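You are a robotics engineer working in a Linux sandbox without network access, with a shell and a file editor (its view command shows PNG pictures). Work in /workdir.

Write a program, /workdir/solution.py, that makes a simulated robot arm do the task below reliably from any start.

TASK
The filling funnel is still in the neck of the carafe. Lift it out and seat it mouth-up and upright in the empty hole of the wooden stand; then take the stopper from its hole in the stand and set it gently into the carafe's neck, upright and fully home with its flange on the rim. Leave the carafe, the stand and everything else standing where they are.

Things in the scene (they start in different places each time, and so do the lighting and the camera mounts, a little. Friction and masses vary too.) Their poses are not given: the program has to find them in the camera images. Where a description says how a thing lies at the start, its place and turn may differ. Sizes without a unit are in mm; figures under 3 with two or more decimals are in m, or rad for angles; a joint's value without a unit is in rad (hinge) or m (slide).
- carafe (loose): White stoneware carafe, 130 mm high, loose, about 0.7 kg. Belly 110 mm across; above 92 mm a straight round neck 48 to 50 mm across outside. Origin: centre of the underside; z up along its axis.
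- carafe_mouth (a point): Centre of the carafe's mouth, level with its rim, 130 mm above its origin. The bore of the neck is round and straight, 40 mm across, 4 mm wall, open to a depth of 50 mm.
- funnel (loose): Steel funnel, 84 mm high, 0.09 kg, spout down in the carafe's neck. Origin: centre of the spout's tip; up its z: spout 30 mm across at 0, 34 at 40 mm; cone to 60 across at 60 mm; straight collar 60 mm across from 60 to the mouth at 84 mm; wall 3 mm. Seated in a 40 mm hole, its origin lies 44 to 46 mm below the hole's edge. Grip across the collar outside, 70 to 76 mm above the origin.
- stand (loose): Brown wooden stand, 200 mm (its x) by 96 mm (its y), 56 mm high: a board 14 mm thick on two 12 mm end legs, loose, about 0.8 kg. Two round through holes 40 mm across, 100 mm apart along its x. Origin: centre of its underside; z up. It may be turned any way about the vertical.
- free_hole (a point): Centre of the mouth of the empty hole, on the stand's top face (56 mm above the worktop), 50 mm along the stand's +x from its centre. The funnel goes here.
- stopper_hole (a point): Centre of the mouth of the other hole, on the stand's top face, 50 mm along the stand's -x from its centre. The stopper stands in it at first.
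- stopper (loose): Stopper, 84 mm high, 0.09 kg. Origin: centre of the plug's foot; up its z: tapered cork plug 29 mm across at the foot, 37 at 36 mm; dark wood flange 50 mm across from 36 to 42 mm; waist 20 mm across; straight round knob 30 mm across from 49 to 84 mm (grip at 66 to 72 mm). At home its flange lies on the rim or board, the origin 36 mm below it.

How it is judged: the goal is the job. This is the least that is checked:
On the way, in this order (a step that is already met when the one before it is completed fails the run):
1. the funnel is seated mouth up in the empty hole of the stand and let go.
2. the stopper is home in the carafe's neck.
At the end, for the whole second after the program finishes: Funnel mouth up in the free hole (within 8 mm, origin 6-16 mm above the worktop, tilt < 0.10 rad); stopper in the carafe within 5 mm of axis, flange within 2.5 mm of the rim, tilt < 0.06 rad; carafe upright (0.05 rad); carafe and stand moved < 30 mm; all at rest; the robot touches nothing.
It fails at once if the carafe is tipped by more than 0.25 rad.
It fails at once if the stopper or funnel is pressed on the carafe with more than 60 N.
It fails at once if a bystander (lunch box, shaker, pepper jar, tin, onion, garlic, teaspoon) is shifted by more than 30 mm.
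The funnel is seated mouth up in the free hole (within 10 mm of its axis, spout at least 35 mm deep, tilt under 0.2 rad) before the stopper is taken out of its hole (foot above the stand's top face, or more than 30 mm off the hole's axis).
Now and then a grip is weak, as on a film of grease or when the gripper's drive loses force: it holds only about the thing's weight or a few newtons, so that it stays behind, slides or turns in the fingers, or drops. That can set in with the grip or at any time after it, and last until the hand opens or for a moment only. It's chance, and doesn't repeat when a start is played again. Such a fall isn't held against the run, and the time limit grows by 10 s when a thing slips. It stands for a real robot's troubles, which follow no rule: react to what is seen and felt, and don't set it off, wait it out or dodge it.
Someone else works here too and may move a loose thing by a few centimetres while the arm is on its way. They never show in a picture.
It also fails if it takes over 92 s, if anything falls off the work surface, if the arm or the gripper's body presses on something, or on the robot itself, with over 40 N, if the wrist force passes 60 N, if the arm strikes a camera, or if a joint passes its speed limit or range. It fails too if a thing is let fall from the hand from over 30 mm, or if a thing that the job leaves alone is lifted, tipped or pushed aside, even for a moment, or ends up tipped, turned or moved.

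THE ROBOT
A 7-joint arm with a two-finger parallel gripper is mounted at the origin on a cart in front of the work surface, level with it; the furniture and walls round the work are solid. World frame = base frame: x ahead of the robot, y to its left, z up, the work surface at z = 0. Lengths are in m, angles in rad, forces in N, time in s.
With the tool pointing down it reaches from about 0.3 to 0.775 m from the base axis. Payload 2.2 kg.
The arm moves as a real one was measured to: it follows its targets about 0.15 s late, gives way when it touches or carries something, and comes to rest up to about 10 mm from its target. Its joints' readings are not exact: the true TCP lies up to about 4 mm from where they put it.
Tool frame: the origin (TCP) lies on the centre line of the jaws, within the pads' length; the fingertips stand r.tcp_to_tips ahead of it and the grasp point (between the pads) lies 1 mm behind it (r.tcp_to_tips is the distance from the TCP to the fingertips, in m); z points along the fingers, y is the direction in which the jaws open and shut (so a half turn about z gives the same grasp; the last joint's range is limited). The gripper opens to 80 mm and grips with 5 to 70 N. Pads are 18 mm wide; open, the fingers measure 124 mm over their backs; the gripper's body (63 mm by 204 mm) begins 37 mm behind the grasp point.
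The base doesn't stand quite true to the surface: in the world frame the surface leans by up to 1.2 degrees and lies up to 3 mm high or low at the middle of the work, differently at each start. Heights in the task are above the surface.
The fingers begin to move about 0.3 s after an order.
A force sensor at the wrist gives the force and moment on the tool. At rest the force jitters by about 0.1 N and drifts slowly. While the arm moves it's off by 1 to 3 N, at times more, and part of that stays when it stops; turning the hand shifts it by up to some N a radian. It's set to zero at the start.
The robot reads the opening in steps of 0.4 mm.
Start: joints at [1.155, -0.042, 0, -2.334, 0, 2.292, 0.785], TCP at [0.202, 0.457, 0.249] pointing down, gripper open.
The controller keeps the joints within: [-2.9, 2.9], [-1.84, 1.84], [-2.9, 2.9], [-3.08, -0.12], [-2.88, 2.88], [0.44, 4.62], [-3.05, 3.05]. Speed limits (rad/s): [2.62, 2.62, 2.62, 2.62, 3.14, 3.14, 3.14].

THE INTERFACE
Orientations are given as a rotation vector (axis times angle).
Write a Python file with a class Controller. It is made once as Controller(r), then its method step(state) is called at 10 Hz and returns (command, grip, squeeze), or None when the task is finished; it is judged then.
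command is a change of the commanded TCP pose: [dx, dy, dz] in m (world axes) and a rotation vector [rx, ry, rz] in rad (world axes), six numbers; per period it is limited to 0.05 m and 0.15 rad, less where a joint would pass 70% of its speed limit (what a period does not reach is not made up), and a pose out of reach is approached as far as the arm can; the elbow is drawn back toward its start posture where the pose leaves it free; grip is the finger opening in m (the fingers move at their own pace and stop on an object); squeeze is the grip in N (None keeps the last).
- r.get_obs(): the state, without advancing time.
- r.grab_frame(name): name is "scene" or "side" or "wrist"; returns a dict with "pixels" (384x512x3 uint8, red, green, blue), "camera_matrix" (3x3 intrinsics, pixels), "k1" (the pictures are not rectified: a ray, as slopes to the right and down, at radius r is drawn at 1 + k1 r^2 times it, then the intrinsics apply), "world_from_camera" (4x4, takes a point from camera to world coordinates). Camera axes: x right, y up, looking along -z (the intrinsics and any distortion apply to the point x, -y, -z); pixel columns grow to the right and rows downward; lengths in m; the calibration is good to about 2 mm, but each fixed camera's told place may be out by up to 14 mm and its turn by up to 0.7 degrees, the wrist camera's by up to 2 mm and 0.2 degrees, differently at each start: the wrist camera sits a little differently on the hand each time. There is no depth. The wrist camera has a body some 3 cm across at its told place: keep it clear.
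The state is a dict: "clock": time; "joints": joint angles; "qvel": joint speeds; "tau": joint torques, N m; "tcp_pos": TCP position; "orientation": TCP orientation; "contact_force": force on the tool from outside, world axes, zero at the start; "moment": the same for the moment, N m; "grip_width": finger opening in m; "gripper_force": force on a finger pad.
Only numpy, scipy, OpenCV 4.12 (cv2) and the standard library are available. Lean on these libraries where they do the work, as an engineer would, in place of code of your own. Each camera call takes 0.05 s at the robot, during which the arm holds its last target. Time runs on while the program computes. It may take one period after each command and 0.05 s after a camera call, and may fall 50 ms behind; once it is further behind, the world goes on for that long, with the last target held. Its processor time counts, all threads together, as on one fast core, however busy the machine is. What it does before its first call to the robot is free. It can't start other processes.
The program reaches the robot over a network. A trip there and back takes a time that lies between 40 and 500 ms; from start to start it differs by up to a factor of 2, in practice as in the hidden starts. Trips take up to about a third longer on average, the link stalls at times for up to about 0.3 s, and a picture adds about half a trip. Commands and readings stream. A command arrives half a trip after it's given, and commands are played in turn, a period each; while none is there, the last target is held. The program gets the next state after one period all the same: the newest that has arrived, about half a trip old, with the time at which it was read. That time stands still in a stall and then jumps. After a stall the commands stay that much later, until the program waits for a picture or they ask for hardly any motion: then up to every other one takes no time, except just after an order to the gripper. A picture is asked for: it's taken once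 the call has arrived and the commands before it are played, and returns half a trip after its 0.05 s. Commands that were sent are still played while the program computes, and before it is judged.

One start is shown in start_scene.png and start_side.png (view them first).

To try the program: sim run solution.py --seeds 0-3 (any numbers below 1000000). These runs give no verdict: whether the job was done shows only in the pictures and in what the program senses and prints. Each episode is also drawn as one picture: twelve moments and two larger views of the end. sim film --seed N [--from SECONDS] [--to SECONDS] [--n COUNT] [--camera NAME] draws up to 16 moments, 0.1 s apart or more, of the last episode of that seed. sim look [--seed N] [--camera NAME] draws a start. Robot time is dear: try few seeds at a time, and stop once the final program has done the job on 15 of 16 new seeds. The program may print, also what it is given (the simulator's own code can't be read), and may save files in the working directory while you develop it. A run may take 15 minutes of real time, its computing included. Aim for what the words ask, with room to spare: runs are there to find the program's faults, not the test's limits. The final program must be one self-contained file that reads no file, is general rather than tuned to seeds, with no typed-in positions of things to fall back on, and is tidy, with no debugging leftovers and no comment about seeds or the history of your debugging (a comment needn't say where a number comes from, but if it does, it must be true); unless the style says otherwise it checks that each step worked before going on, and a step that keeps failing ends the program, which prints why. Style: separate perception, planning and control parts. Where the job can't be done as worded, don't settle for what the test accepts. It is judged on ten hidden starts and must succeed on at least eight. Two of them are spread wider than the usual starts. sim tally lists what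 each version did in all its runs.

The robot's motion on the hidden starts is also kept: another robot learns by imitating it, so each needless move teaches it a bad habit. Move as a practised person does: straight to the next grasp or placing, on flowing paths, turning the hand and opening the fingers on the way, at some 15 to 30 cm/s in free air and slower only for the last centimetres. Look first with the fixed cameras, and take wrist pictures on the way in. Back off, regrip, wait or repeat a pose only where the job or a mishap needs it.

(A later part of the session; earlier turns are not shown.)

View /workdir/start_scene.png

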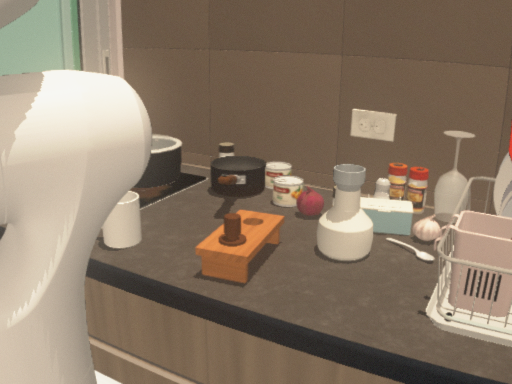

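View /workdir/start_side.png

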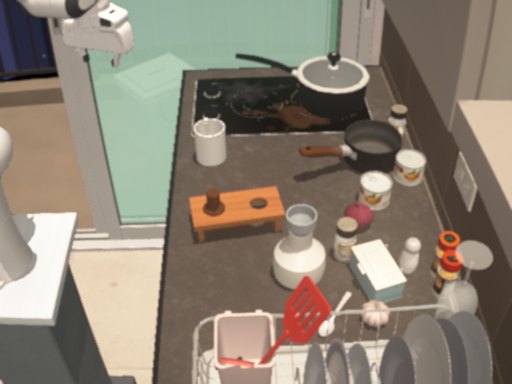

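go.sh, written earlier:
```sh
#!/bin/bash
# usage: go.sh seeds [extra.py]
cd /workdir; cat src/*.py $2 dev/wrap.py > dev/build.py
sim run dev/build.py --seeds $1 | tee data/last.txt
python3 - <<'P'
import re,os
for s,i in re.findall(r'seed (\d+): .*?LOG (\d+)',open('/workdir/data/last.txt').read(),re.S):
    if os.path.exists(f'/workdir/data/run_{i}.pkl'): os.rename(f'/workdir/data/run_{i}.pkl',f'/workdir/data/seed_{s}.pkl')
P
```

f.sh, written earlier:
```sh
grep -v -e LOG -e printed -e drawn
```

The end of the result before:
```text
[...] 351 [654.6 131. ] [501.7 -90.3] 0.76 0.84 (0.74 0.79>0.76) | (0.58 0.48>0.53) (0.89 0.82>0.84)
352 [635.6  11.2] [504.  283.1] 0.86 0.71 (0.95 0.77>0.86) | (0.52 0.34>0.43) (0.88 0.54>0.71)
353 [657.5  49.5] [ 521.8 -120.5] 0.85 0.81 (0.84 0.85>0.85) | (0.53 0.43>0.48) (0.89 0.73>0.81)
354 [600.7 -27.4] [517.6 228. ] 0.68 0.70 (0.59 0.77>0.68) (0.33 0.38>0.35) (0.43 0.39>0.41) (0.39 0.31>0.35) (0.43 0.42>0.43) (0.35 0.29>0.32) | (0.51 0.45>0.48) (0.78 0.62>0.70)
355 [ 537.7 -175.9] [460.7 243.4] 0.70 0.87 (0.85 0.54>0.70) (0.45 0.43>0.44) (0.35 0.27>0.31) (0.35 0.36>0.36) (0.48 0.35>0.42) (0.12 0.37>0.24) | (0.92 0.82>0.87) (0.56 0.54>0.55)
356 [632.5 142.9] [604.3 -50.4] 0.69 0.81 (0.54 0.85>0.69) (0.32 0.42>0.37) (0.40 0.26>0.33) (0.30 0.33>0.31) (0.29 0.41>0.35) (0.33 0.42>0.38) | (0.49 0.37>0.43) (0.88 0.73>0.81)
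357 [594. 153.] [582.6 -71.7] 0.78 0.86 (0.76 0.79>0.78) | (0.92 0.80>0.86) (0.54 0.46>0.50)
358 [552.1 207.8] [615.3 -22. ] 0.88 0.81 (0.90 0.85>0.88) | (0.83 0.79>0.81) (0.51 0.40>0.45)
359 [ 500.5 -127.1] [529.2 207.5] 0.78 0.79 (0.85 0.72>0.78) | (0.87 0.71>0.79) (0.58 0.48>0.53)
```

```bash
cd /workdir && python3 -c "
import pickle,cv2,numpy as np
I=pickle.load(open('data/ims.pkl','rb'));S=[300,310,311,323,326,333,345,324,327,325]
cv2.imwrite('pics/z1.png',np.vstack([np.hstack([I[S[i]],I[S[i+1]]]) for i in range(0,10,2)]))"
```

View /workdir/pics/z1.png

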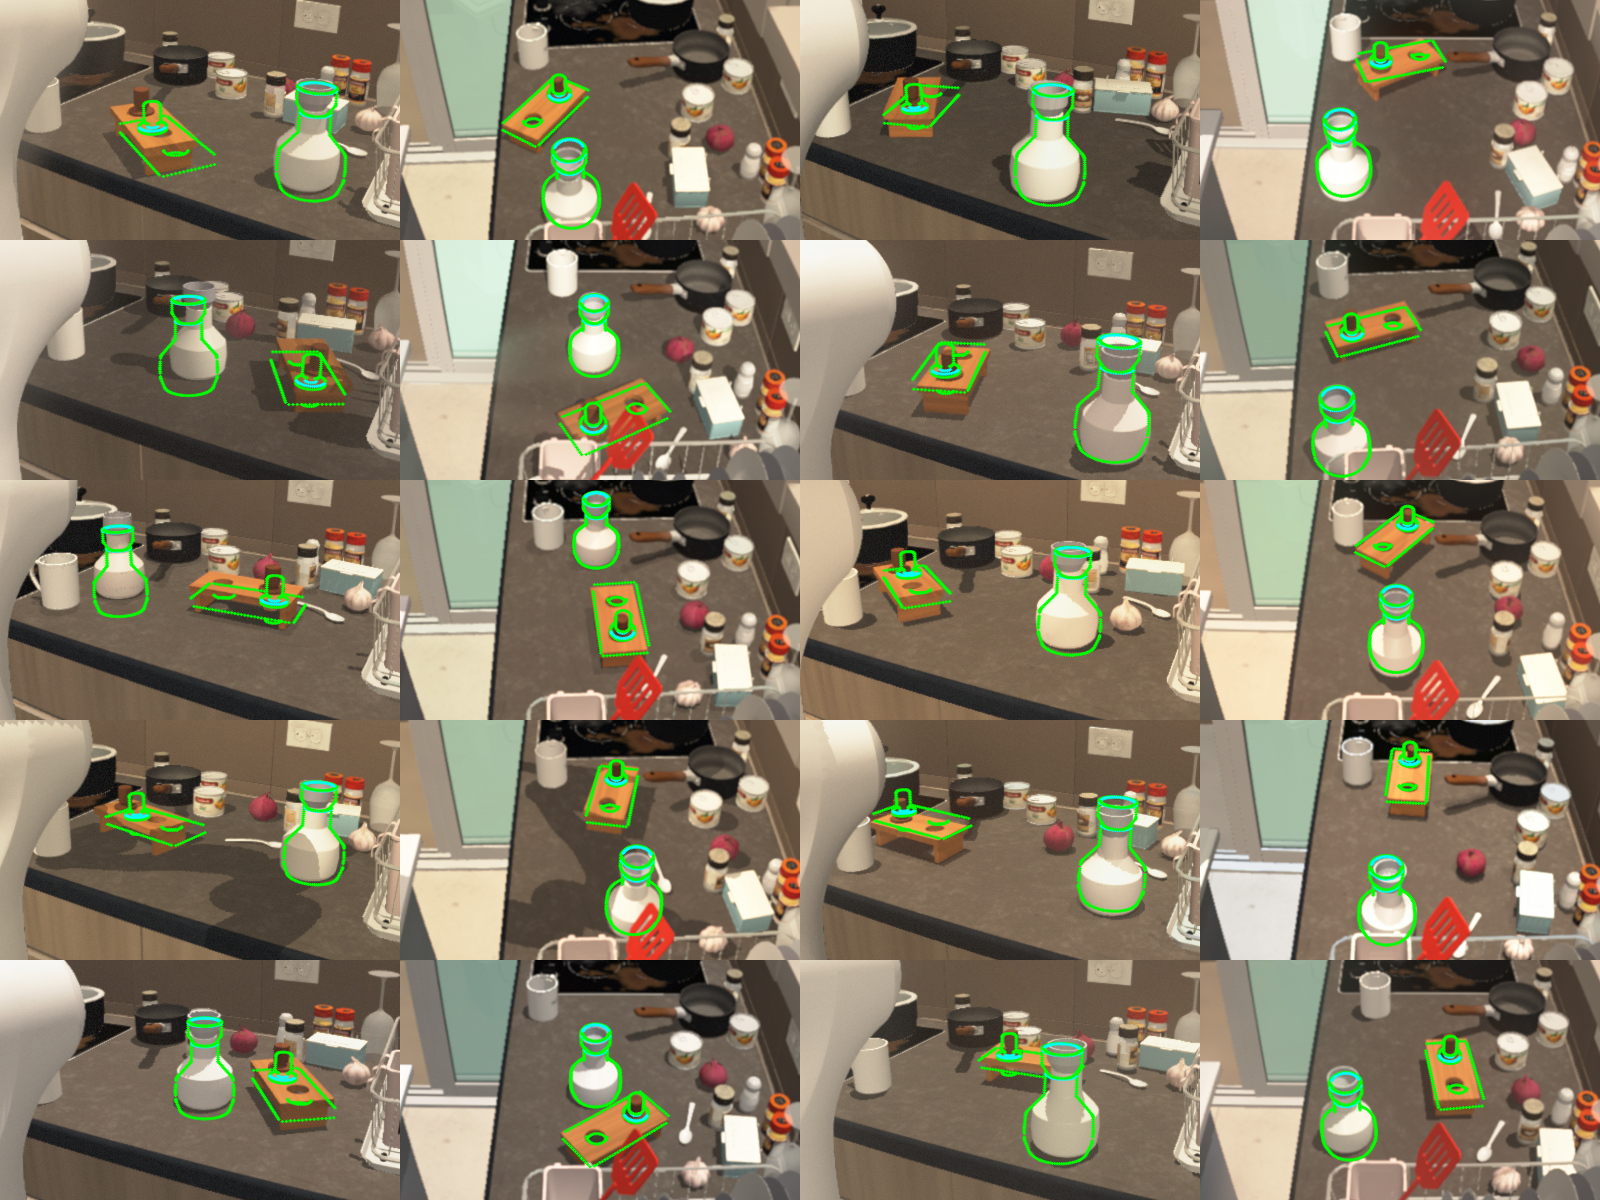

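```bash
cd /workdir && dev/go.sh 24-27 dev/drop.py | sh dev/f.sh; sim tally | tail -3
```

```text
seed 24: ran (10.79 s, 1.32 s of it while the program computed)
  peaks (forces smoothed over 0.04 s; joint_speed as a share of its limit): {'wrist_N': 3.42, 'joint_speed': 0.28}
          relocate      0.85 [474. -10.  -4.] d [ 8.5 -2.  -3.6] ax [-0.01 -0.01  1.  ]
          locate_part   0.89 [473. -11.  82.] d [0.1 0.4 0.1] ax [-0.01 -0.02  1.  ]
      5.0 descend arrived end [-0.3 -0.4  6.3] worst in last 35mm 1.3 F [ 0.7  0.1 -0.2] yaw/lean [1.57 0.  ]
    INJECT 0.06 0.09043933910622103
      7.3 s: the funnel has dropped
          relocate      0.83 [616. 130.   3.] d [ 6.9 -0.5  3.2] ax [-0. -0.  1.]
          relocate      0.89 [473. -10.  -2.] d [-0.2  0.1  1.2] ax [-0.01 -0.01  1.  ]
          locate_part   0.23 [476. -13.  77.] d [ 4.  -1.8 -5.4] ax [-0.01  0.03  1.  ]
          locate_part   0.32 [635.  90.  20.] d [-7.6  2.6  6.3] ax [-0.02 -0.04  1.  ]
          locate_part   0.24 [583. 161.  22.] d [ -7.2 -11.2   7.3] ax [-0.    0.02  1.  ]
          fallen 0.64 [527. 106.  18.] [-0.93 -0.27  0.26]
    Stopped: there is no room or reach for the hand at the funnel.
seed 25: ran (20.12 s, 2.42 s of it while the program computed)
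  peaks (forces smoothed over 0.04 s; joint_speed as a share of its limit): {'wrist_N': 8.56, 'joint_speed': 0.29}
          relocate      0.94 [514. 196.   1.] d [-7.5 -6.4  1. ] ax [0.01 0.01 1.  ]
          locate_part   0.92 [515. 196.  86.] d [-0.1  0.1  0.1] ax [0.02 0.01 1.  ]
      4.1 descend arrived end [-0.8 -0.9  4.4] worst in last 35mm 2.6 F [ 0.2  0.2 -0.3] yaw/lean [1.57 0.  ]
          held  [-1. -1. 70.] [ 0.   0.5 -0.7] [ 0.    0.01 -1.  ]
          relocate      0.81 [ 509. -135.    5.] d [-1.3 -1.2  4.5] ax [0. 0. 1.]
      9.2 descend touched end [ 1.  -0.4  2.5] worst in last 35mm 2.0 F [-0.2 -1.2  1.6] yaw/lean [ 1.57 -0.  ]
          relocate      0.71 [ 509. -135.    5.] d [0.1 0.2 0.2] ax [0. 0. 1.]
          locate_part   0.83 [540. -95.  14.] d [ 1.5  0.2 -1.8] ax [-0.01 -0.    1.  ]
          locate_part   0.83 [ 479. -175.   25.] d [-0.3  0.1  0. ] ax [ 0.01 -0.    1.  ]
     13.2 descend arrived end [-1.1  0.8 -1.4] worst in last 35mm 1.8 F [ 0.   0.2 -0.1] yaw/lean [1.57 0.  ]
    INJECT 0.03 0.19266586718562323
     16.0 s: the stopper has dropped
          relocate      0.67 [ 509. -133.    6.] d [0.  2.4 0.9] ax [0.01 0.   1.  ]
          relocate      0.97 [513. 199.  -2.] d [-1.3  3.  -2.5] ax [ 0.02 -0.    1.  ]
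          locate_part   0.39 [514. 191. 100.] d [-0.9 -7.4  7.2] ax [0.02 0.01 1.  ]
          locate_part   0.40 [ 486. -172.   21.] d [ 6.5  0.7 -5.2] ax [ 0.03 -0.    1.  ]
          locate_part   0.46 [540. -95.  28.] d [ 0.9 -2.5  3. ] ax [ 0.03 -0.    1.  ]
          fallen 0.61 [486.  67.  22.] [-0.57  0.82  0.  ]
    Stopped: there is no room or reach for the hand at the stopper.
seed 26: ran (17.1 s, 1.21 s of it while the program computed)
  peaks (forces smoothed over 0.04 s; joint_speed as a share of its limit): {'wrist_N': 5.15, 'joint_speed': 0.3}
          relocate      0.93 [481. 116.  -4.] d [ 10.  -13.8  -3.6] ax [0.   0.01 1.  ]
          locate_part   0.91 [482. 117.  81.] d [ 0.1 -0.2  0.1] ax [0.   0.01 1.  ]
      4.1 descend arrived end [-0.5  0.1  4.9] worst in last 35mm 2.5 F [ 0.1  0.7 -0.5] yaw/lean [1.57 0.  ]
          held  [-0. -0. 68.] [ 1.9 -0.2 -2.4] [ 0.01  0.   -1.  ]
          relocate      0.74 [615. -46.  -1.] d [  8.5 -12.6  -1. ] ax [ 0. -0.  1.]
      8.5 descend touched end [ 0.2 -0.5  4.7] worst in last 35mm 1.4 F [-1.  -0.5  1.8] yaw/lean [ 1.57 -0.01]
          relocate      0.74 [616. -49.  -1.] d [ 0.5 -3.5  0.2] ax [ 0. -0.  1.]
          locate_part   0.73 [603.   0.   9.] d [-0.   1.  -1.1] ax [-0.   -0.02  1.  ]
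          locate_part   0.91 [629. -97.  19.] d [-0.   0.   0.1] ax [ 0. -0.  1.]
     11.5 descend arrived end [-0.3 -0.2  6. ] worst in last 35mm 1.8 F [ 0.  -0.6 -0.2] yaw/lean [1.57 0.  ]
    INJECT 0.03 0.02366382204183124
     13.8 s: the stopper has dropped
          relocate      0.85 [615. -46.   1.] d [-0.9  3.5  2.1] ax [-0.  0.  1.]
          relocate      0.77 [478. 120.  -3.] d [-3.3  3.4  1. ] ax [0.01 0.   1.  ]
          locate_part   0.47 [485. 116.  93.] d [ 6.2 -4.5  1.6] ax [0.05 0.02 1.  ]
          locate_part   0.21 [ 635. -102.   15.] d [ 6.7 -8.6 -6.4] ax [0.01 0.02 1.  ]
          locate_part   0.33 [601.   6.  14.] d [-0.8  3.5 -7. ] ax [0.03 0.03 1.  ]
          fallen 0.57 [603. -49. 136.] [-0.01 -0.05 -1.  ]
    Stopped: there is no room or reach for the hand at the stopper.
seed 27: ran (11.47 s, 1.03 s of it while the program computed)
  peaks (forces smoothed over 0.04 s; joint_speed as a share of its limit): {'wrist_N': 2.0, 'joint_speed': 0.31}
          relocate      0.83 [679. -86.   1.] d [ 4.6 -8.8  1.2] ax [-0.02 -0.01  1.  ]
          locate_part   0.83 [677. -87.  86.] d [ 0.1 -0.5 -0.1] ax [-0.02 -0.    1.  ]
      5.8 descend arrived end [-0.9  0.1 -3.2] worst in last 35mm 2.0 F [-0.1  0.5 -0. ] yaw/lean [1.57 0.  ]
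    INJECT 0.06 0.0865370070632471
      8.1 s: the funnel has dropped
          relocate      0.88 [517.  97.   2.] d [ 1.3 -6.9  2.2] ax [ 0. -0.  1.]
          relocate      0.84 [679. -83.   3.] d [0.5 2.4 1.9] ax [-0.02 -0.01  1.  ]
          locate_part   0.35 [674. -90.  88.] d [-3.  -5.5  0. ] ax [-0.05 -0.02  1.  ]
          locate_part   0.21 [471. 117.  15.] d [1.2 4.5 1.2] ax [-0.05  0.03  1.  ]
          locate_part   0.31 [572.  72.  20.] d [ 7.6 -8.   7. ] ax [-0.02  0.    1.  ]
          fallen 0.63 [ 742. -293.   85.] [-0.03 -0.02 -1.  ]
    Stopped: there is no room or reach for the hand at the funnel.
4 run
version 10, dev/build.py: 1 runs, on seeds 32; peak wrist force 9 N, highest fall 0 mm, largest shift of a thing to be left alone 2 mm
version 11, dev/build.py: 4 runs, on seeds 24-27; peak wrist force 9 N, highest fall 128 mm, largest shift of a thing to be left alone 2 mm
The program as it stands hasn't run.
```

```bash
cd /workdir && for s in 24 25 26 27; do cp data/seed_$s.pkl data/drops/b$s.pkl; done; python3 -c "
import pickle,cv2,numpy as np
ims=[cv2.resize(pickle.load(open(f'data/drops/b{s}.pkl','rb'))['pics'][-1][1]['pixels'][:,:,::-1],None,fx=1.6,fy=1.6) for s in (24,25,26,27)]
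cv2.imwrite('pics/z1.png',np.vstack([np.hstack(ims[:2]),np.hstack(ims[2:])]))"
```

View /workdir/pics/z1.png

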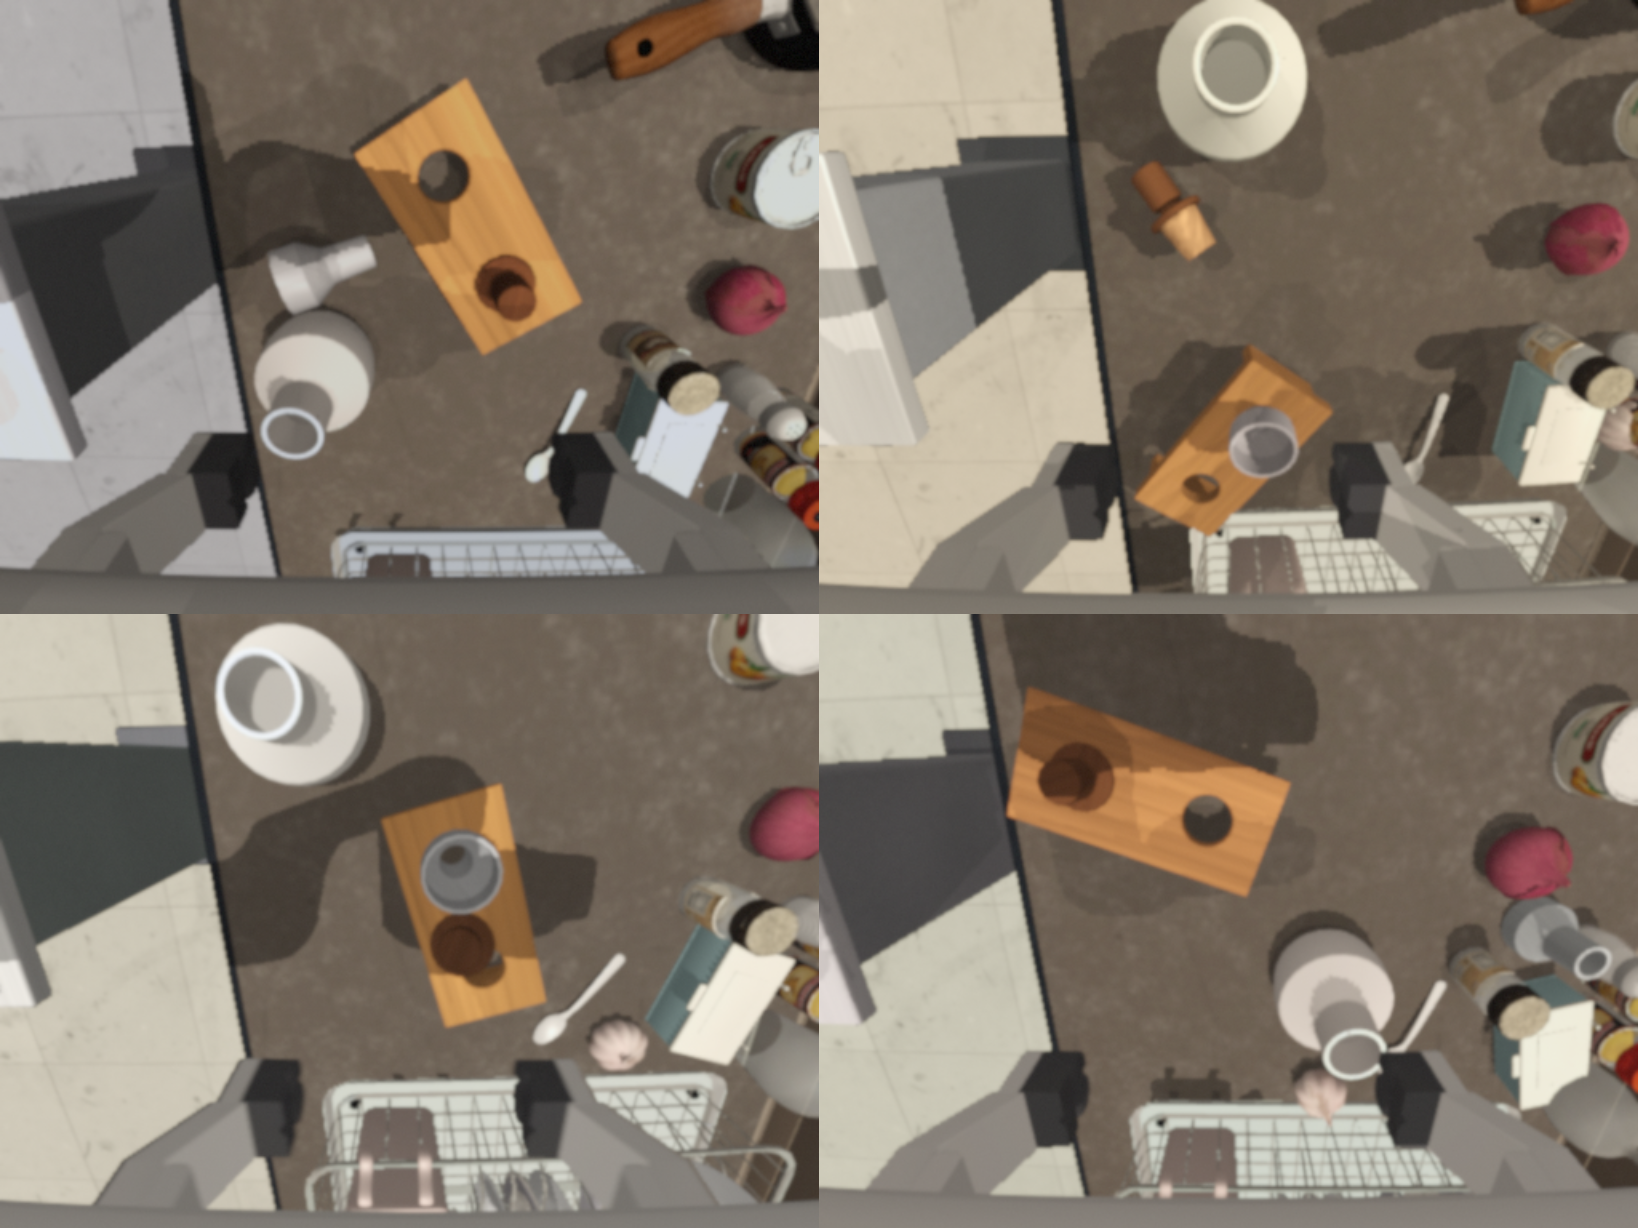

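```bash
cd /workdir && cp -r src src_before_relay && PYTHONPATH=dev python3 - <<'E'
from ed import edit
import re
edit('src/a_geom.py',
('''@dataclass(eq=False)
class Part:''','''# Where the fingers take a part: height along its axis, width there, and their opening on the way in.
Hold = namedtuple("Hold", "height width opening")
FOOT = Hold(16 * MM, 32 * MM, 54 * MM)  # the spout or the plug, for a part that has fallen awkwardly


@dataclass(eq=False)
class Part:'''),
('''    grip_height: float
    width: float        # across the grip
    opening: float      # of the fingers on the way in
''','''    hold: Hold          # by which it can be seated
'''),
("45 * MM, 74 * MM, 60 * MM, 80 * MM, (0.245,)","45 * MM, Hold(74 * MM, 60 * MM, 80 * MM), (0.245,)"),
("36 * MM, 69 * MM, 30 * MM, 54 * MM, (0.0,","36 * MM, Hold(69 * MM, 30 * MM, 54 * MM), (0.0,"))
s=open('src/e_plan.py').read()
a=s.index('# How a part is taken.');b=s.index('def seating_pose')
s=s[:a]+'''# How a part is taken. For a lying part the yaw only tells which way the camera faces along its axis;
# roll turns the hand about that axis, and skew leaves it to the closing fingers to swing the part square.
Grasp = namedtuple("Grasp", "hold yaw lean roll skew", defaults=(0.0, 0.0, 0.0))


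def is_lying(T):
    return UPRIGHT < tilt(T) < np.pi - UPRIGHT


def grasp_pose(T, grasp):
    """Tool pose for taking a part at pose T."""
    yaw = grasp.yaw
    if is_lying(T):
        heading = np.arctan2(T[1, 2], T[0, 2])
        yaw = heading + np.pi * (np.cos(yaw - heading) < 0)
    turn = pose(turn=grasp.skew * UP) @ pose(turn=grasp.roll * T[:3, 2])
    return pose(carry(T, grasp.hold.height * UP)) @ turn @ hand_pose((0, 0, 0), yaw, grasp.lean) @ inverse(GRASP_POINT)


def held_pose(T, grasp, hand):
    """Pose in the tool frame of a part at pose T, once the fingers have centred and squared it."""
    point = carry(T, grasp.hold.height * UP)
    held = inverse(hand) @ pose(point, grasp.skew * UP) @ pose(-point) @ T
    held[1, 3] -= carry(held, grasp.hold.height * UP)[1]
    return held


def seating_lean(held):
    """How far the hand has to lean to hold the part upright."""
    return np.pi - tilt(held)


def can_seat(part, grasp, held):
    return grasp.hold is part.hold and seating_lean(held) < 1.1


def possible_grasps(part, T):
    """Ways of taking a part at pose T. A leaning hand can turn a fallen part by twice its lean."""
    if tilt(T) <= UPRIGHT:
        return [Grasp(part.hold, yaw) for yaw in HANDY_YAWS]
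    if not is_lying(T):
        return [Grasp(FOOT, yaw, lean) for yaw, lean in product(HANDY_YAWS, (-0.7, 0.7))]
    heading = np.arctan2(T[1, 2], T[0, 2])
    return [Grasp(hold, heading + np.pi * (side < 0), side * lean, roll, part.skew * skew)
            for hold, side, lean, roll, skew in product((part.hold, FOOT), (-1, 1), (-0.7, -0.35, 0, 0.35, 0.6, 0.8, 1),
                                                        (0, -0.2, 0.2, -0.4, 0.4), (0, -0.5, 0.5, -1, 1))]


def grasp_choices(part, scene, present):
    """The grasps for which there is room, best first."""
    T, socket = scene.parts[part], scene.sockets[part]
    if socket and socket[0] is CARAFE:
        return [Grasp(part.hold, USUAL_YAW)]
    costs = {}
    for grasp in possible_grasps(part, T):
        hand = grasp_pose(T, grasp)
        if not has_room(hand, grasp.hold.opening, scene, [part.shape]):
            continue
        crowded, held = crowding(hand, grasp.hold.opening, scene, [part.shape]), held_pose(T, grasp, hand)
        if socket or crowded < 2.5:
            costs[grasp] = (crowded + 0.7 * grasp.lean ** 2 + abs(grasp.roll) + 2 * abs(grasp.skew)
                            + (seating_lean(held) ** 2 if can_seat(part, grasp, held) else 2.0)
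                            + (0.0 if is_lying(T) else yaw_cost(hand, present)))
    return sorted(costs, key=costs.get)


def grasp_approaches(part, scene, present, clear):
    """(grasp, path to just above it, tool pose for it) for each way of taking the part, best first."""
    socket = scene.sockets[part]
    for grasp in grasp_choices(part, scene, present):
        goal = grasp_pose(scene.parts[part], grasp)
        hover = raised(goal, 0.06 if socket else 0.09)
        hole_to_hole = socket and socket[0] is BOARD and present[2, 3] < 0.12
        cruise = hover[2, 3] + 5 * MM if hole_to_hole else CARRY_HEIGHT + 0.01
        yield grasp, plan_transit(present, hover, clear, cruise, 0.0 if socket else 0.17), goal


'''+s[b:]
s=s.replace('''def lookouts(''','''def open_spots(scene, near, count):
    """Places on the worktop with the most room around them, the nearer ones preferred."""
    spots = reach_grid(0.03).reshape(-1, 3) + scene.poses[BOARD][2, 3] * UP
    around = spots[:, None] + level_shifts(0.09, 0.03) + 0.01 * UP
    doubt = scene.doubt(around.reshape(-1, 3)).reshape(len(spots), -1).mean(1)
    gap = np.min([shape.distance(carry(inverse(T), spots + 0.03 * UP)) for shape, T in scene.bodies()], axis=0)
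    cost = 6 * doubt + 2 * ramp(gap, 0.13, 0.05) + np.linalg.norm((spots - near)[:, :2], axis=1)
    return spots[np.argsort(cost + 3 * ramp(np.hypot(*spots.T[:2]), 0.66, 0.75))[:count]]


def laying_approaches(part, hold, held, scene, present, clear):
    """(the part's pose, path to above it, tool pose) for each way of laying it down for a better grasp."""
    options, headings = [], np.linspace(0, 2 * np.pi, 12, endpoint=False)
    for spot, heading, flip in product(open_spots(scene, present[:3, 3], 8), headings, (0, np.pi)):
        rest = resting_pose(part.shape, spot, part.slopes[0], heading)
        goal, regrasp = seating_pose(held, rest, heading + flip), grasp_pose(rest, Grasp(part.hold, heading, 0.8))
        hands = (goal, hold.opening), (regrasp, part.hold.opening)
        if tilt(goal) > np.pi - 1.15 and all(has_room(*hand, scene) for hand in hands):
            options.append((sum(crowding(*hand, scene) for hand in hands) + yaw_cost(goal, present), rest, goal))
    for _, rest, goal in sorted(options, key=lambda option: option[0]):
        yield rest, plan_transit(present, raised(goal, 0.05), clear, CARRY_HEIGHT, 0.19), goal


def lookouts(''')
s=s.replace("    leaning = np.pi - tilt(held) > 0.3\n","    leaning, opening = seating_lean(held) > 0.3, part.hold.width + RELEASE_GAP\n")
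s=s.replace("for yaw in USUAL_YAW + (np.linspace(-np.pi, np.pi, 24, endpoint=False) if leaning else np.linspace(-1.5, 1.5, 21)):","for yaw in np.linspace(0, 2 * np.pi, 24, endpoint=False) if leaning else HANDY_YAWS:")
s=s.replace("hand, part.width + RELEASE_GAP, scene","hand, opening, scene")
s=s.replace("TOUCH_SPEED = 0.016 ","HANDY_YAWS = USUAL_YAW + np.linspace(-1.5, 1.5, 21)\nTOUCH_SPEED = 0.016 ")
s=s.replace('"""Tool pose, with the camera toward yaw, that puts the held part upright at its seat."""','"""Tool pose, with the camera toward yaw, that puts the held part at the seat pose."""')
open('src/e_plan.py','w').write(s)

s=open('src/d_clutter.py').read().replace('part.grip_height','part.hold.height');open('src/d_clutter.py','w').write(s)
a=s.index('def credibility');b=s.index('def search_fallen')
s=s[:a]+'''def credibility(picture, alike, shape, T, screens):
    """Near 1 if a shape at pose T would be mostly in sight, and its colour is there but not all around."""
    body = [(shape, T)]
    seen, whole = (len(outline_of(picture, body, hiding).points) for hiding in (screens, ()))
    if not seen:
        return 0.0
    ring = silhouette(picture, body, 10) & ~silhouette(picture, body, 3)
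    inside, around = alike[silhouette(picture, body, 0)].mean(), (alike * ~silhouette(picture, screens))[ring].mean()
    return ramp(seen / whole, 0.4, 0.65) * ramp(inside, 0.1, 0.3) * ramp(around, 0.35, 0.15)


'''+s[b:]
open('src/d_clutter.py','w').write(s)
edit('src/d_clutter.py',
('''        if not self._accept(picture, part, fit):
''','''        if fit.support < SURE and not self.sockets[part]:
            alike = likeness(picture, self.tones[part])
            fit = best_of([fit, search_fallen(picture, alike, part, self.poses[BOARD], others)])
        if not self._accept(picture, part, fit):
'''))
s=open('src/g_task.py').read()
s=s.replace('part.width','hold.width').replace('self.release(part)','self.release(hold)')
open('src/g_task.py','w').write(s)
edit('src/g_task.py',
("    ATTEMPTS = 5\n","    ATTEMPTS = 5  # at surveying, or at seating a part that is in hand\n    PICKS = 8     # per part\n"),
('''            if attempts[part] > self.ATTEMPTS:
                raise GiveUp(f"the {part.name} is not seated after {self.ATTEMPTS} attempts")
            held = yield from self.pick(part)
            if held is not None:
                yield from self.place(part, held)
''','''            if attempts[part] > self.PICKS:
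                raise GiveUp(f"the {part.name} is not seated after {self.PICKS} attempts")
            grasp, held = (yield from self.pick(part)) or (None, None)
            if grasp and can_seat(part, grasp, held):
                yield from self.place(part, held)
            elif grasp:
                yield from self.lay_down(part, grasp.hold, held)
'''),
("(held is None or self.scene","(not grasp or self.scene"),
("returns its pose in the tool frame, or None.","returns the grasp and the part's pose in the tool frame, or None."),
("        yield from self.travel(path, part.opening)\n","        hold = choice.hold\n        yield from self.travel(path, hold.opening)\n"),
("grasp_pose(part, found, choice)","grasp_pose(found, choice)"),
("has_room(grasp, part.opening,","has_room(grasp, hold.opening,"),
("        return held_pose(part, found, choice, arm.hand)\n","        return choice, held_pose(found, choice, arm.hand)\n"),
('''        arm, scene = self.arm, self.scene
        grasp, taken_from''','''        arm, scene, hold = self.arm, self.scene, part.hold
        grasp, taken_from'''),
("self.lower(part, grasp)","self.lower(hold, grasp, part.depth)"),
("self.lower(part, goal)","self.lower(hold, goal, part.depth)"),
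('''    def lower(self, part, goal):
        """Lower the held part until it is felt to sit, which should be with the hand at the goal."""
        arm, height = self.arm, goal[2, 3]
        path = plan_descent(arm.reference, raised(goal, -4 * MM), height + part.depth + 3 * MM, 8 * MM)
        return (yield from arm.descend(path, lambda: not arm.holds(hold.width), height + 6 * MM))

    def release(self, part):''','''    def lay_down(self, part, hold, held):
        """Lay the held part in the open, where it can be taken in a way that lets it be seated."""
        arm, scene = self.arm, self.scene
        self.report(f"moving the {part.name} to where it can be taken properly")
        scene.put(part)
        options = laying_approaches(part, hold, held, scene, arm.reference, 0.19)
        rest, path = self.first_reachable(options, f"a place for the {part.name}")
        if (yield from arm.follow(path, lambda: not arm.holds(hold.width))):
            yield from self.lower(hold, raised(path[-1], -0.05), 30 * MM, slack=12 * MM)
            scene.put(part, None, rest)
        yield from self.release(hold)
        self.clear = 0.16

    def lower(self, hold, goal, depth, slack=4 * MM):
        """Lower the held part until it is felt to sit, which should be with the hand within slack of the goal."""
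        arm, height = self.arm, goal[2, 3]
        path = plan_descent(arm.reference, raised(goal, -slack), height + depth + 3 * MM, 2 * slack)
        return (yield from arm.descend(path, lambda: not arm.holds(hold.width), height + slack + 2 * MM))

    def release(self, hold):'''))
E
cat > dev/z.py <<'E'
from lib import *
for s,look,part in (('a22',4,THE_FUNNEL),('a21',5,THE_FUNNEL),('a20',6,THE_STOPPER),('a23',7,THE_STOPPER),('b24',-1,THE_FUNNEL),('b25',-1,THE_STOPPER),('b26',-1,THE_STOPPER),('b27',-1,THE_FUNNEL)):
    d=pickle.load(open(f'data/drops/{s}.pkl','rb'));sh=pose((d['err'],0,0))
    P=[Picture({**f,'world_from_camera':f['world_from_camera']@(sh if n=='wrist' else np.eye(4))}) for n,f,o in d['pics']]
    sc=Scene(P[1:3]);view=lambda k:(P[k],placed(hand_model(d['pics'][k][2]['grip_width']),P[k].pose@inverse(d['mount']@sh)))
    p,scr=view(3);sc.see_holder(p,CARAFE,scr);sc.see_part(p,THE_FUNNEL,scr)
    if part is THE_STOPPER:
        sc.put(THE_FUNNEL,THE_FUNNEL.home);p,scr=view(6 if s=='a23' else 5);sc.see_holder(p,BOARD,scr);sc.see_part(p,part,scr)
    sc.put(part);p,scr=view(look);sc.see_holder(p,BOARD,scr);sc.see_holder(p,CARAFE,scr);t=time.time();ok=sc.find_part(p,part,scr);print(s,ok)
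    if not ok:continue
    T=sc.parts[part];print('  ',T[:3,3]*1e3,T[:3,2].round(2).tolist(),'%.2fs'%(time.time()-t));sc.note_clutter(p,scr)
    st=d['log'][-1][0] if s[0]=='b' else d['pics'][look][2];now=pose(st['tcp_pos'],st['orientation']);q=np.array(st['joints'])
    def first(opts,q):
        for i,(c,path,goal) in enumerate(opts):
            r=joints_after(q,path+plan_descent(path[-1],goal,goal[2,3]))
            if r is not None:return i,c,goal,r
    t=time.time();r=first(grasp_approaches(part,sc,now,0),q);print('   %.2fs'%(time.time()-t))
    if not r:print('   none');continue
    i,c,h,q=r;held=held_pose(T,c,h);print('   #',i,c.hold.height,np.round(c[1:],2).tolist(),np.array(clearances(h,c.hold.opening,sc,[part.shape]))*1e3,'%.2f'%crowding(h,c.hold.opening,sc,[part.shape]),can_seat(part,c,held))
    sc.put(part);t=time.time()
    if not can_seat(part,c,held):
        r=first(laying_approaches(part,c.hold,held,sc,h,.19),q)
        if not r:print('   no lay');continue
        i,T,h,q=r;print('   lay #',i,T[:3,3]*1e3,T[:3,2].round(2).tolist(),hand_angles(h).round(2).tolist(),h[:3,3]*1e3,'%.2fs'%(time.time()-t))
        sc.put(part,None,T);i,c,h,q=first(grasp_approaches(part,sc,h,.16),q);held=held_pose(T,c,h);print('   regrasp #',i,c.hold.height,np.round(c[1:],2).tolist(),can_seat(part,c,held));sc.put(part)
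    r=first(seat_approaches(part,held,sc,h,.16,part.depth+.042),q);print('   seat',r and (r[0],hand_angles(r[2]).round(2).tolist()))
E
python3 dev/z.py
```

```text
a22 True
   [571.2  68.9  14.8] [-0.96, -0.14, 0.24] 0.20s
   0.25s
   # 3 0.074 [-3.0, 0.35, 0.4, 0.0] [23.3  9.4] 0.03 True
   seat (4, [1.05, -0.98, -0.0])
a21 True
   [605.8  95.4  20.6] [0.72, -0.65, 0.24] 0.57s
   0.24s
   # 2 0.074 [2.41, -0.35, -0.2, 0.0] [20.4 19.6] 0.00 True
   seat (0, [1.57, 0.97, -0.0])
a20 True
   [634.1 -58.6  21.5] [0.98, -0.2, -0.07] 1.03s
   0.21s
   # 7 0.016 [-0.2, -0.35, -0.2, -0.6] [13.6  6.3] 0.19 False
   no lay
a23 True
   [502.3  99.   29.8] [-0.94, 0.29, -0.16] 0.30s
   0.17s
   none
b24 True
   [526.9 106.5  17.6] [-0.93, -0.27, 0.26] 0.57s
   0.17s
   # 0 0.016 [0.29, 0.0, 0.2, 0.18] [21.3  7.4] 0.00 False
   lay # 0 [ 635.3 -119.6   17.8] [-0.84, -0.49, 0.24] [0.52, 0.33, 0.0] [ 623.6 -126.4   25.9] 0.14s
   regrasp # 2 0.074 [-2.62, 0.6, 0.0, 0.0] True
   seat (0, [1.84, -0.73, -0.0])
b25 True
   [485.8  67.2  21.6] [-0.57, 0.82, 0.0] 1.15s
   0.19s
   # 0 0.016 [2.18, -0.35, 0.0, 0.0] [16.3 10. ] 0.00 False
   no lay
b26 True
   [602.9 -48.7 135.5] [-0.01, -0.05, -1.0] 0.74s
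   0.04s
   # 0 0.016 [1.57, -0.7, 0.0, 0.0] [51.5 23. ] 0.00 False
   no lay
b27 True
   [ 742.3 -293.4   84.7] [-0.03, -0.02, -1.0] 0.55s
   0.05s
   # 1 0.016 [1.87, 0.7, 0.0, 0.0] [47.  58.6] 0.95 False
   no lay
```

```bash
cd /workdir && PYTHONPATH=dev python3 - <<'E'
from ed import edit
edit('src/e_plan.py',
("        return [Grasp(FOOT, yaw, lean) for yaw, lean in product(HANDY_YAWS, (-0.7, 0.7))]","        return [Grasp(FOOT, yaw, 0.85) for yaw in ALL_YAWS]"),
("for yaw in np.linspace(0, 2 * np.pi, 24, endpoint=False) if leaning","for yaw in ALL_YAWS if leaning"),
("TOUCH_SPEED = 0.016 ","ALL_YAWS = np.linspace(0, 2 * np.pi, 24, endpoint=False)\nTOUCH_SPEED = 0.016 "),
("    options, headings = [], np.linspace(0, 2 * np.pi, 12, endpoint=False)\n","    options = []\n"),
("8), headings, (0","8), ALL_YAWS[::2], (0"),
("        goal, regrasp = seating_pose(held, rest, heading + flip), grasp_pose(rest, Grasp(part.hold, heading, 0.8))\n","        goal = seating_pose(held, rest, heading + flip)\n        regrasp = grasp_pose(rest, Grasp(part.hold, heading + np.pi, -0.7))\n"))
E
cat >> dev/z.py <<'E'
if len(sys.argv)>1:
    sc.find_part(p,part,scr)
    cv2.imwrite('pics/z1.png',np.hstack([draw(p,sc.bodies(),scr,z=2),cv2.resize(cv2.cvtColor((likeness(p,sc.tones[part])*255).astype(np.uint8),cv2.COLOR_GRAY2BGR),None,fx=2,fy=2)]))
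E
python3 dev/z.py 1
```

View /workdir/pics/z1.png

```text
a22 True
   [571.2  68.9  14.8] [-0.96, -0.14, 0.24] 0.20s
   0.26s
   # 3 0.074 [-3.0, 0.35, 0.4, 0.0] [23.3  9.4] 0.03 True
   seat (4, [1.05, -0.98, -0.0])
a21 True
   [605.8  95.4  20.6] [0.72, -0.65, 0.24] 0.57s
   0.24s
   # 2 0.074 [2.41, -0.35, -0.2, 0.0] [20.4 19.6] 0.00 True
   seat (0, [1.57, 0.97, -0.0])
a20 True
   [634.1 -58.6  21.5] [0.98, -0.2, -0.07] 1.03s
   0.22s
   # 7 0.016 [-0.2, -0.35, -0.2, -0.6] [13.6  6.3] 0.19 False
   lay # 18 [549.  273.6  24.6] [0.5, 0.87, 0.0] [1.05, -1.0, -0.0] [556.2 286.   32.7] 0.30s
   regrasp # 12 0.016 [1.05, -0.7, -0.2, 0.0] False
   seat None
a23 True
   [502.3  99.   29.8] [-0.94, 0.29, -0.16] 0.31s
   0.17s
   none
b24 True
   [526.9 106.5  17.6] [-0.93, -0.27, 0.26] 0.58s
   0.18s
   # 0 0.016 [0.29, 0.0, 0.2, 0.18] [21.3  7.4] 0.00 False
   lay # 0 [ 635.3 -119.6   17.8] [-0.84, -0.49, 0.24] [0.52, 0.33, 0.0] [ 623.6 -126.4   25.9] 0.15s
   regrasp # 2 0.074 [-2.62, 0.6, 0.0, 0.0] True
   seat (0, [1.84, -0.73, -0.0])
b25 True
   [485.8  67.2  21.6] [-0.57, 0.82, 0.0] 1.19s
   0.20s
   # 0 0.016 [2.18, -0.35, 0.0, 0.0] [16.3 10. ] 0.00 False
   lay # 0 [639.   63.6  29.5] [0.5, 0.87, 0.0] [1.05, -0.92, 0.0] [646.1  76.   37.6] 0.10s
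   regrasp # 15 0.069 [1.05, 0.6, 0.0, 0.3] True
   seat (0, [1.55, -0.97, 0.03])
b26 True
   [602.9 -48.7 135.5] [-0.01, -0.05, -1.0] 0.73s
   0.03s
   # 0 0.016 [1.57, 0.85, 0.0, 0.0] [22.4 21.4] 0.00 False
   no lay
b27 True
   [ 742.3 -293.4   84.7] [-0.03, -0.02, -1.0] 0.57s
   0.03s
   # 1 0.016 [1.83, 0.85, 0.0, 0.0] [28.7 58.5] 1.02 False
   no lay
```

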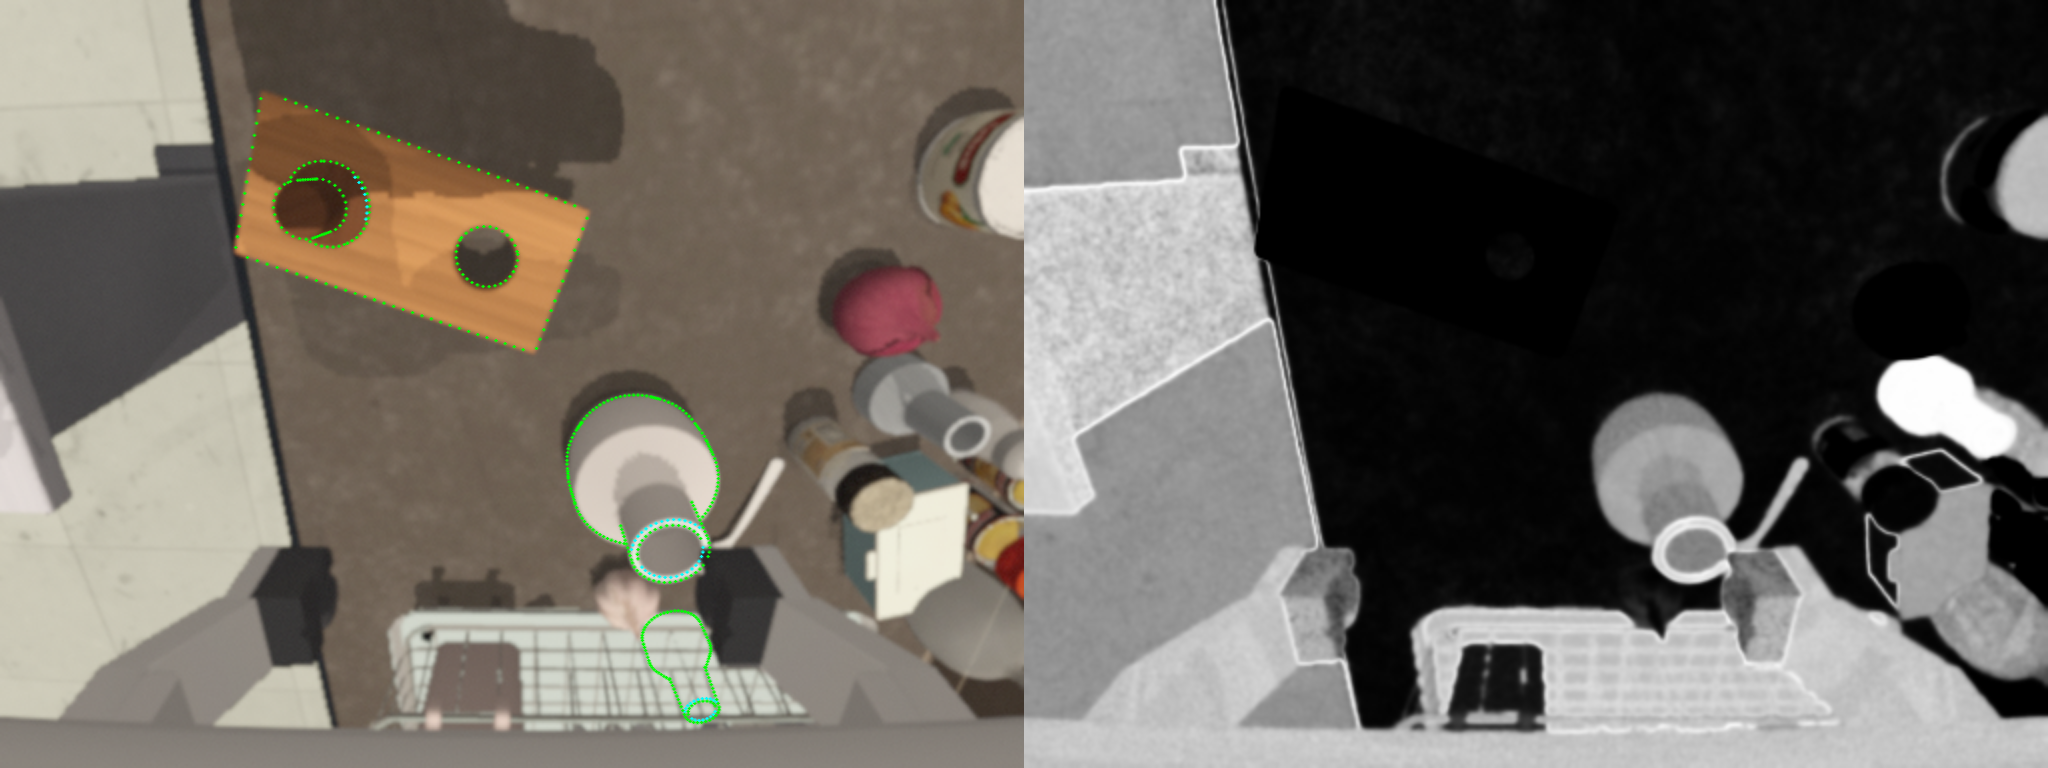

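```bash
cd /workdir && PYTHONPATH=dev python3 - <<'E'
from ed import edit
edit('src/e_plan.py',
('''    hand = nudge(hand, np.r_[0, 0, 0, np.cross((hand @ held)[:3, 2], seat[:3, 2])])
''','''    hand = pose(turn=Rotation.align_vectors([seat[:3, 2]], [(hand @ held)[:3, 2]])[0].as_rotvec()) @ hand
'''))
s=open('src/d_clutter.py').read()
a=s.index('def colour_patches');b=s.index('class Clutter')
s=s[:a]+'''def colour_patches(picture, alike, shape, level):
    """Places at the given level where a shape would make the likeliest patches of its colour."""
    size = 0.014 * picture.focal / picture.eye[2]
    blobs = cv2.GaussianBlur(alike, (0, 0), size)
    blobs -= 0.7 * cv2.GaussianBlur(blobs, (0, 0), 3 * size)
    rays = [picture.ray((column, row)) for row, column in peaks(blobs, 14, 2 * int(2 * size) + 1)
            if blobs[row, column] > 0.05]
    drop = level + shape.radius - picture.eye[2]
    return [picture.eye + ray * drop / ray[2] - shape.radius * UP for ray in rays]


def credibility(picture, alike, shape, T, screens):
    """Near 1 if a shape at pose T would be mostly in sight, and the picture has its colour there."""
    body = [(shape, T)]
    seen, whole = (len(outline_of(picture, body, hiding).points) for hiding in (screens, ()))
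    if not seen:
        return 0.0
    return ramp(seen / whole, 0.4, 0.65) * ramp(alike[silhouette(picture, body, 0)].mean(), 0.1, 0.3)


def fit_resting(picture, alike, part, place, screens):
    """The resting pose near the place that best explains the picture."""
    shape, shifts = part.shape, level_shifts(28 * MM, 3 * picture.eye[2] / picture.focal)
    headings = np.linspace(0, 2 * np.pi, 30, endpoint=False)
    tries = {attitude: match(picture, [(shape, pose())], resting_pose(shape, place, *attitude), shifts, screens)
             for attitude in [(np.pi / 2, 0), (-np.pi / 2, 0), *product(part.slopes[:1], headings)]}
    fits = []
    for rough_slope, heading in sorted(tries, key=lambda attitude: -tries[attitude].support)[:3]:
        under = np.r_[carry(tries[rough_slope, heading].pose, shape.centre)[:2], place[2]]
        for slope in part.slopes if rough_slope in part.slopes else (rough_slope,):
            T, support = locate_part(picture, shape, resting_pose(shape, under, slope, heading), screens, LOOSE, 8 * MM)
            fits.append(Fit(T, support * credibility(picture, alike, shape, T, screens)))
    return best_of(fits)


'''+s[b:]
s=s.replace('''    def _accept(''','''    def _search_fallen(self, picture, part, screens):
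        """Try the patches of the part's colour that lie on the stand, or where the worktop used to be bare."""
        def was_bare(place):
            return self.doubt(place + level_shifts(20 * MM, 10 * MM) + 5 * MM * UP).mean() < 0.5

        stand, alike = self.poses[BOARD], likeness(picture, self.tones[part])
        on_worktop = colour_patches(picture, alike * ~silhouette(picture, screens, 0), part.shape, stand[2, 3])
        on_stand = colour_patches(picture, alike * silhouette(picture, [(BOARD, stand)], 0), part.shape,
                                  stand[2, 3] + Board.TOP)
        best = Fit(pose(), 0.0)
        for place in [*filter(was_bare, on_worktop)][:3] + on_stand[:3]:
            best = best_of([best, fit_resting(picture, alike, part, place, screens)])
            if best.support > SURE:
                break
        return best

    def _accept(''')
open('src/d_clutter.py','w').write(s)
edit('src/d_clutter.py',
('''            alike = likeness(picture, self.tones[part])
            fit = best_of([fit, search_fallen(picture, alike, part, self.poses[BOARD], others)])
''','''            fit = best_of([fit, self._search_fallen(picture, part, others)])
'''),
("search_fallen(picture, alike, part, self.poses[BOARD], others)","self._search_fallen(picture, part, others)"))
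s=open('dev/wrap.py').read().replace('search_fallen','fit_resting');open('dev/wrap.py','w').write(s)
E
cat >> dev/lib.py <<'E'
def why(joints,path):
    for i,target in enumerate(path):
        last, joints = joints, track(joints, target)[0]
        margin = np.minimum(joints - JOINT_RANGE[:, 0], JOINT_RANGE[:, 1] - joints)
        if margin.min() < 0.12:return 'lim%d'%margin.argmin()
        if joints[3] > -0.7:return 'reach'
        v=np.abs(joints - last)/JOINT_SPEED/PERIOD
        if (v > 0.55).any():return 'v%d'%v.argmax()
E
sed -i "s/            if r is not None:return i,c,goal,r/            if r is not None:return i,c,goal,r\n            print('[',why(q,path+plan_descent(path[-1],goal,goal[2,3])),hand_angles(goal)[:2].round(1).tolist(),end=']')/" dev/z.py; python3 dev/z.py
```

```text
a22 True
   [571.2  68.9  14.8] [-0.96, -0.14, 0.24] 0.22s
[ v4 [3.6, 0.5]][ v6 [0.5, -0.5]][ v6 [0.4, -0.3]]   0.27s
   # 3 0.074 [-3.0, 0.35, 0.4, 0.0] [23.3  9.4] 0.03 True
[ v4 [1.6, -1.0]][ v4 [1.8, -1.0]][ v4 [1.3, -1.0]][ v4 [2.1, -1.0]]   seat (4, [1.05, -0.98, -0.0])
a21 True
   [956.   28.3  87.2] [0.01, -0.0, -1.0] 0.43s
[ v3 [1.6, 0.8]][ v3 [1.3, 0.8]][ v3 [1.8, 0.8]][ v3 [1.0, 0.8]][ v3 [0.8, 0.8]][ v3 [2.1, 0.8]][ v3 [0.5, 0.8]][ v3 [2.4, 0.8]][ v3 [0.3, 0.8]][ reach [2.6, 0.8]][ v3 [0.0, 0.8]][ reach [3.4, 0.8]][ reach [3.1, 0.8]][ reach [2.9, 0.8]][ v3 [3.7, 0.9]][ v3 [-0.3, 0.8]][ v3 [-0.5, 0.8]][ reach [3.9, 0.8]][ v3 [-0.8, 0.8]][ v3 [-1.6, 0.8]][ v3 [-1.0, 0.8]][ v3 [-1.3, 0.8]][ v3 [-1.8, 0.8]][ v3 [-2.1, 0.8]]   0.23s
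   none
a20 True
   [ 990.5 -138.6    4.7] [-0.02, -0.05, 1.0] 1.19s
[ v3 [1.3, -0.0]][ v3 [1.1, 0.0]][ v3 [1.0, 0.0]][ v3 [0.8, 0.0]][ v3 [1.4, 0.0]][ v3 [0.7, 0.0]][ v3 [0.5, 0.0]][ v3 [1.6, 0.0]][ v3 [0.4, 0.0]][ v3 [0.2, 0.0]][ v3 [1.7, 0.0]][ v3 [0.1, 0.0]][ v3 [2.6, 0.0]][ v3 [2.5, 0.0]][ v3 [2.8, 0.0]][ v3 [3.1, -0.0]][ v3 [2.9, 0.0]][ v3 [1.9, 0.0]][ v3 [2.3, 0.0]][ v3 [2.2, 0.0]][ v3 [2.0, 0.0]]   0.15s
   none
a23 True
   [502.3  99.   29.8] [-0.94, 0.29, -0.16] 0.32s
[ v4 [0.0, -1.0]][ v0 [0.0, -0.8]]   0.18s
   none
b24 True
   [526.9 106.5  17.6] [-0.93, -0.27, 0.26] 0.47s
   0.19s
   # 0 0.016 [0.29, 0.0, 0.2, 0.18] [21.3  7.4] 0.00 False
[ v6 [1.6, -0.0]][ v6 [1.6, -0.0]]   lay # 2 [ 575.3 -149.6   17.8] [-0.84, -0.49, 0.24] [0.52, -0.02, 0.0] [ 561.9 -157.4   20.7] 0.21s
[ v4 [0.5, -0.8]][ v4 [0.5, -0.6]]   regrasp # 2 0.074 [-2.62, 0.6, 0.0, 0.0] True
   seat (0, [1.84, -0.73, -0.0])
b25 True
   [485.8  67.2  21.6] [-0.57, 0.82, 0.0] 1.31s
   0.21s
   # 0 0.016 [2.18, -0.35, 0.0, 0.0] [16.3 10. ] 0.00 False
   lay # 0 [660.   -2.   29.5] [0.0, 1.0, 0.0] [1.57, -0.35, 0.0] [660.   14.3  28.6] 0.15s
[ v6 [-1.6, -0.8]][ v6 [-1.6, -0.6]]   regrasp # 2 0.069 [1.57, 0.6, 0.0, 0.0] True
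   seat (0, [1.55, -0.97, 0.03])
b26 True
   [602.9 -48.7 135.5] [-0.01, -0.05, -1.0] 0.81s
   0.03s
   # 0 0.016 [1.57, 0.85, 0.0, 0.0] [22.4 21.4] 0.00 False
   lay # 0 [ 450.  -212.    25.6] [0.0, 1.0, 0.0] [1.57, -0.77, -0.01] [ 450.  -195.3   24.9] 0.15s
[ v4 [-1.6, -0.8]]   regrasp # 1 0.069 [4.71, -0.6, 0.0, 0.0] True
[ lim5 [1.1, 1.0]][ lim5 [0.8, 1.0]][ lim5 [0.3, 1.0]][ lim5 [-0.0, 1.0]][ lim5 [1.3, 1.0]][ lim5 [-0.3, 1.0]][ lim5 [0.5, 1.0]][ lim5 [1.6, 1.0]][ lim5 [-0.5, 1.0]][ lim5 [-0.8, 1.0]][ lim5 [-1.1, 1.0]][ lim5 [1.8, 1.0]][ lim5 [2.1, 1.0]][ lim1 [-1.3, 1.0]][ lim1 [-1.6, 1.0]][ lim5 [2.4, 1.0]][ lim5 [2.6, 1.0]][ lim5 [2.9, 1.0]]   seat (18, [-1.84, 0.97, -0.01])
b27 True
   [885.2 -30.5  88.4] [0.01, 0.01, -1.0] 0.23s
[ v3 [1.6, 0.8]][ v3 [1.8, 0.8]][ v3 [1.0, 0.8]][ v3 [1.3, 0.8]][ reach [2.1, 0.8]][ reach [2.4, 0.8]]   0.09s
   # 6 0.016 [2.62, 0.85, 0.0, 0.0] [44.9 62.2] 0.11 False
   lay # 0 [ 480.  -150.7   16.8] [0.0, 0.97, 0.24] [1.58, -0.97, 0.02] [ 480.  -134.4   20.1] 0.14s
[ v4 [-1.6, -0.8]][ v4 [-1.6, -0.6]][ v4 [-1.8, -0.8]][ v4 [-1.4, -0.6]][ v4 [-1.7, -0.6]][ v6 [-1.6, -0.3]]   regrasp # 6 0.074 [1.57, 0.35, 0.0, 0.0] True
   seat (0, [1.57, -0.98, 0.0])
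```

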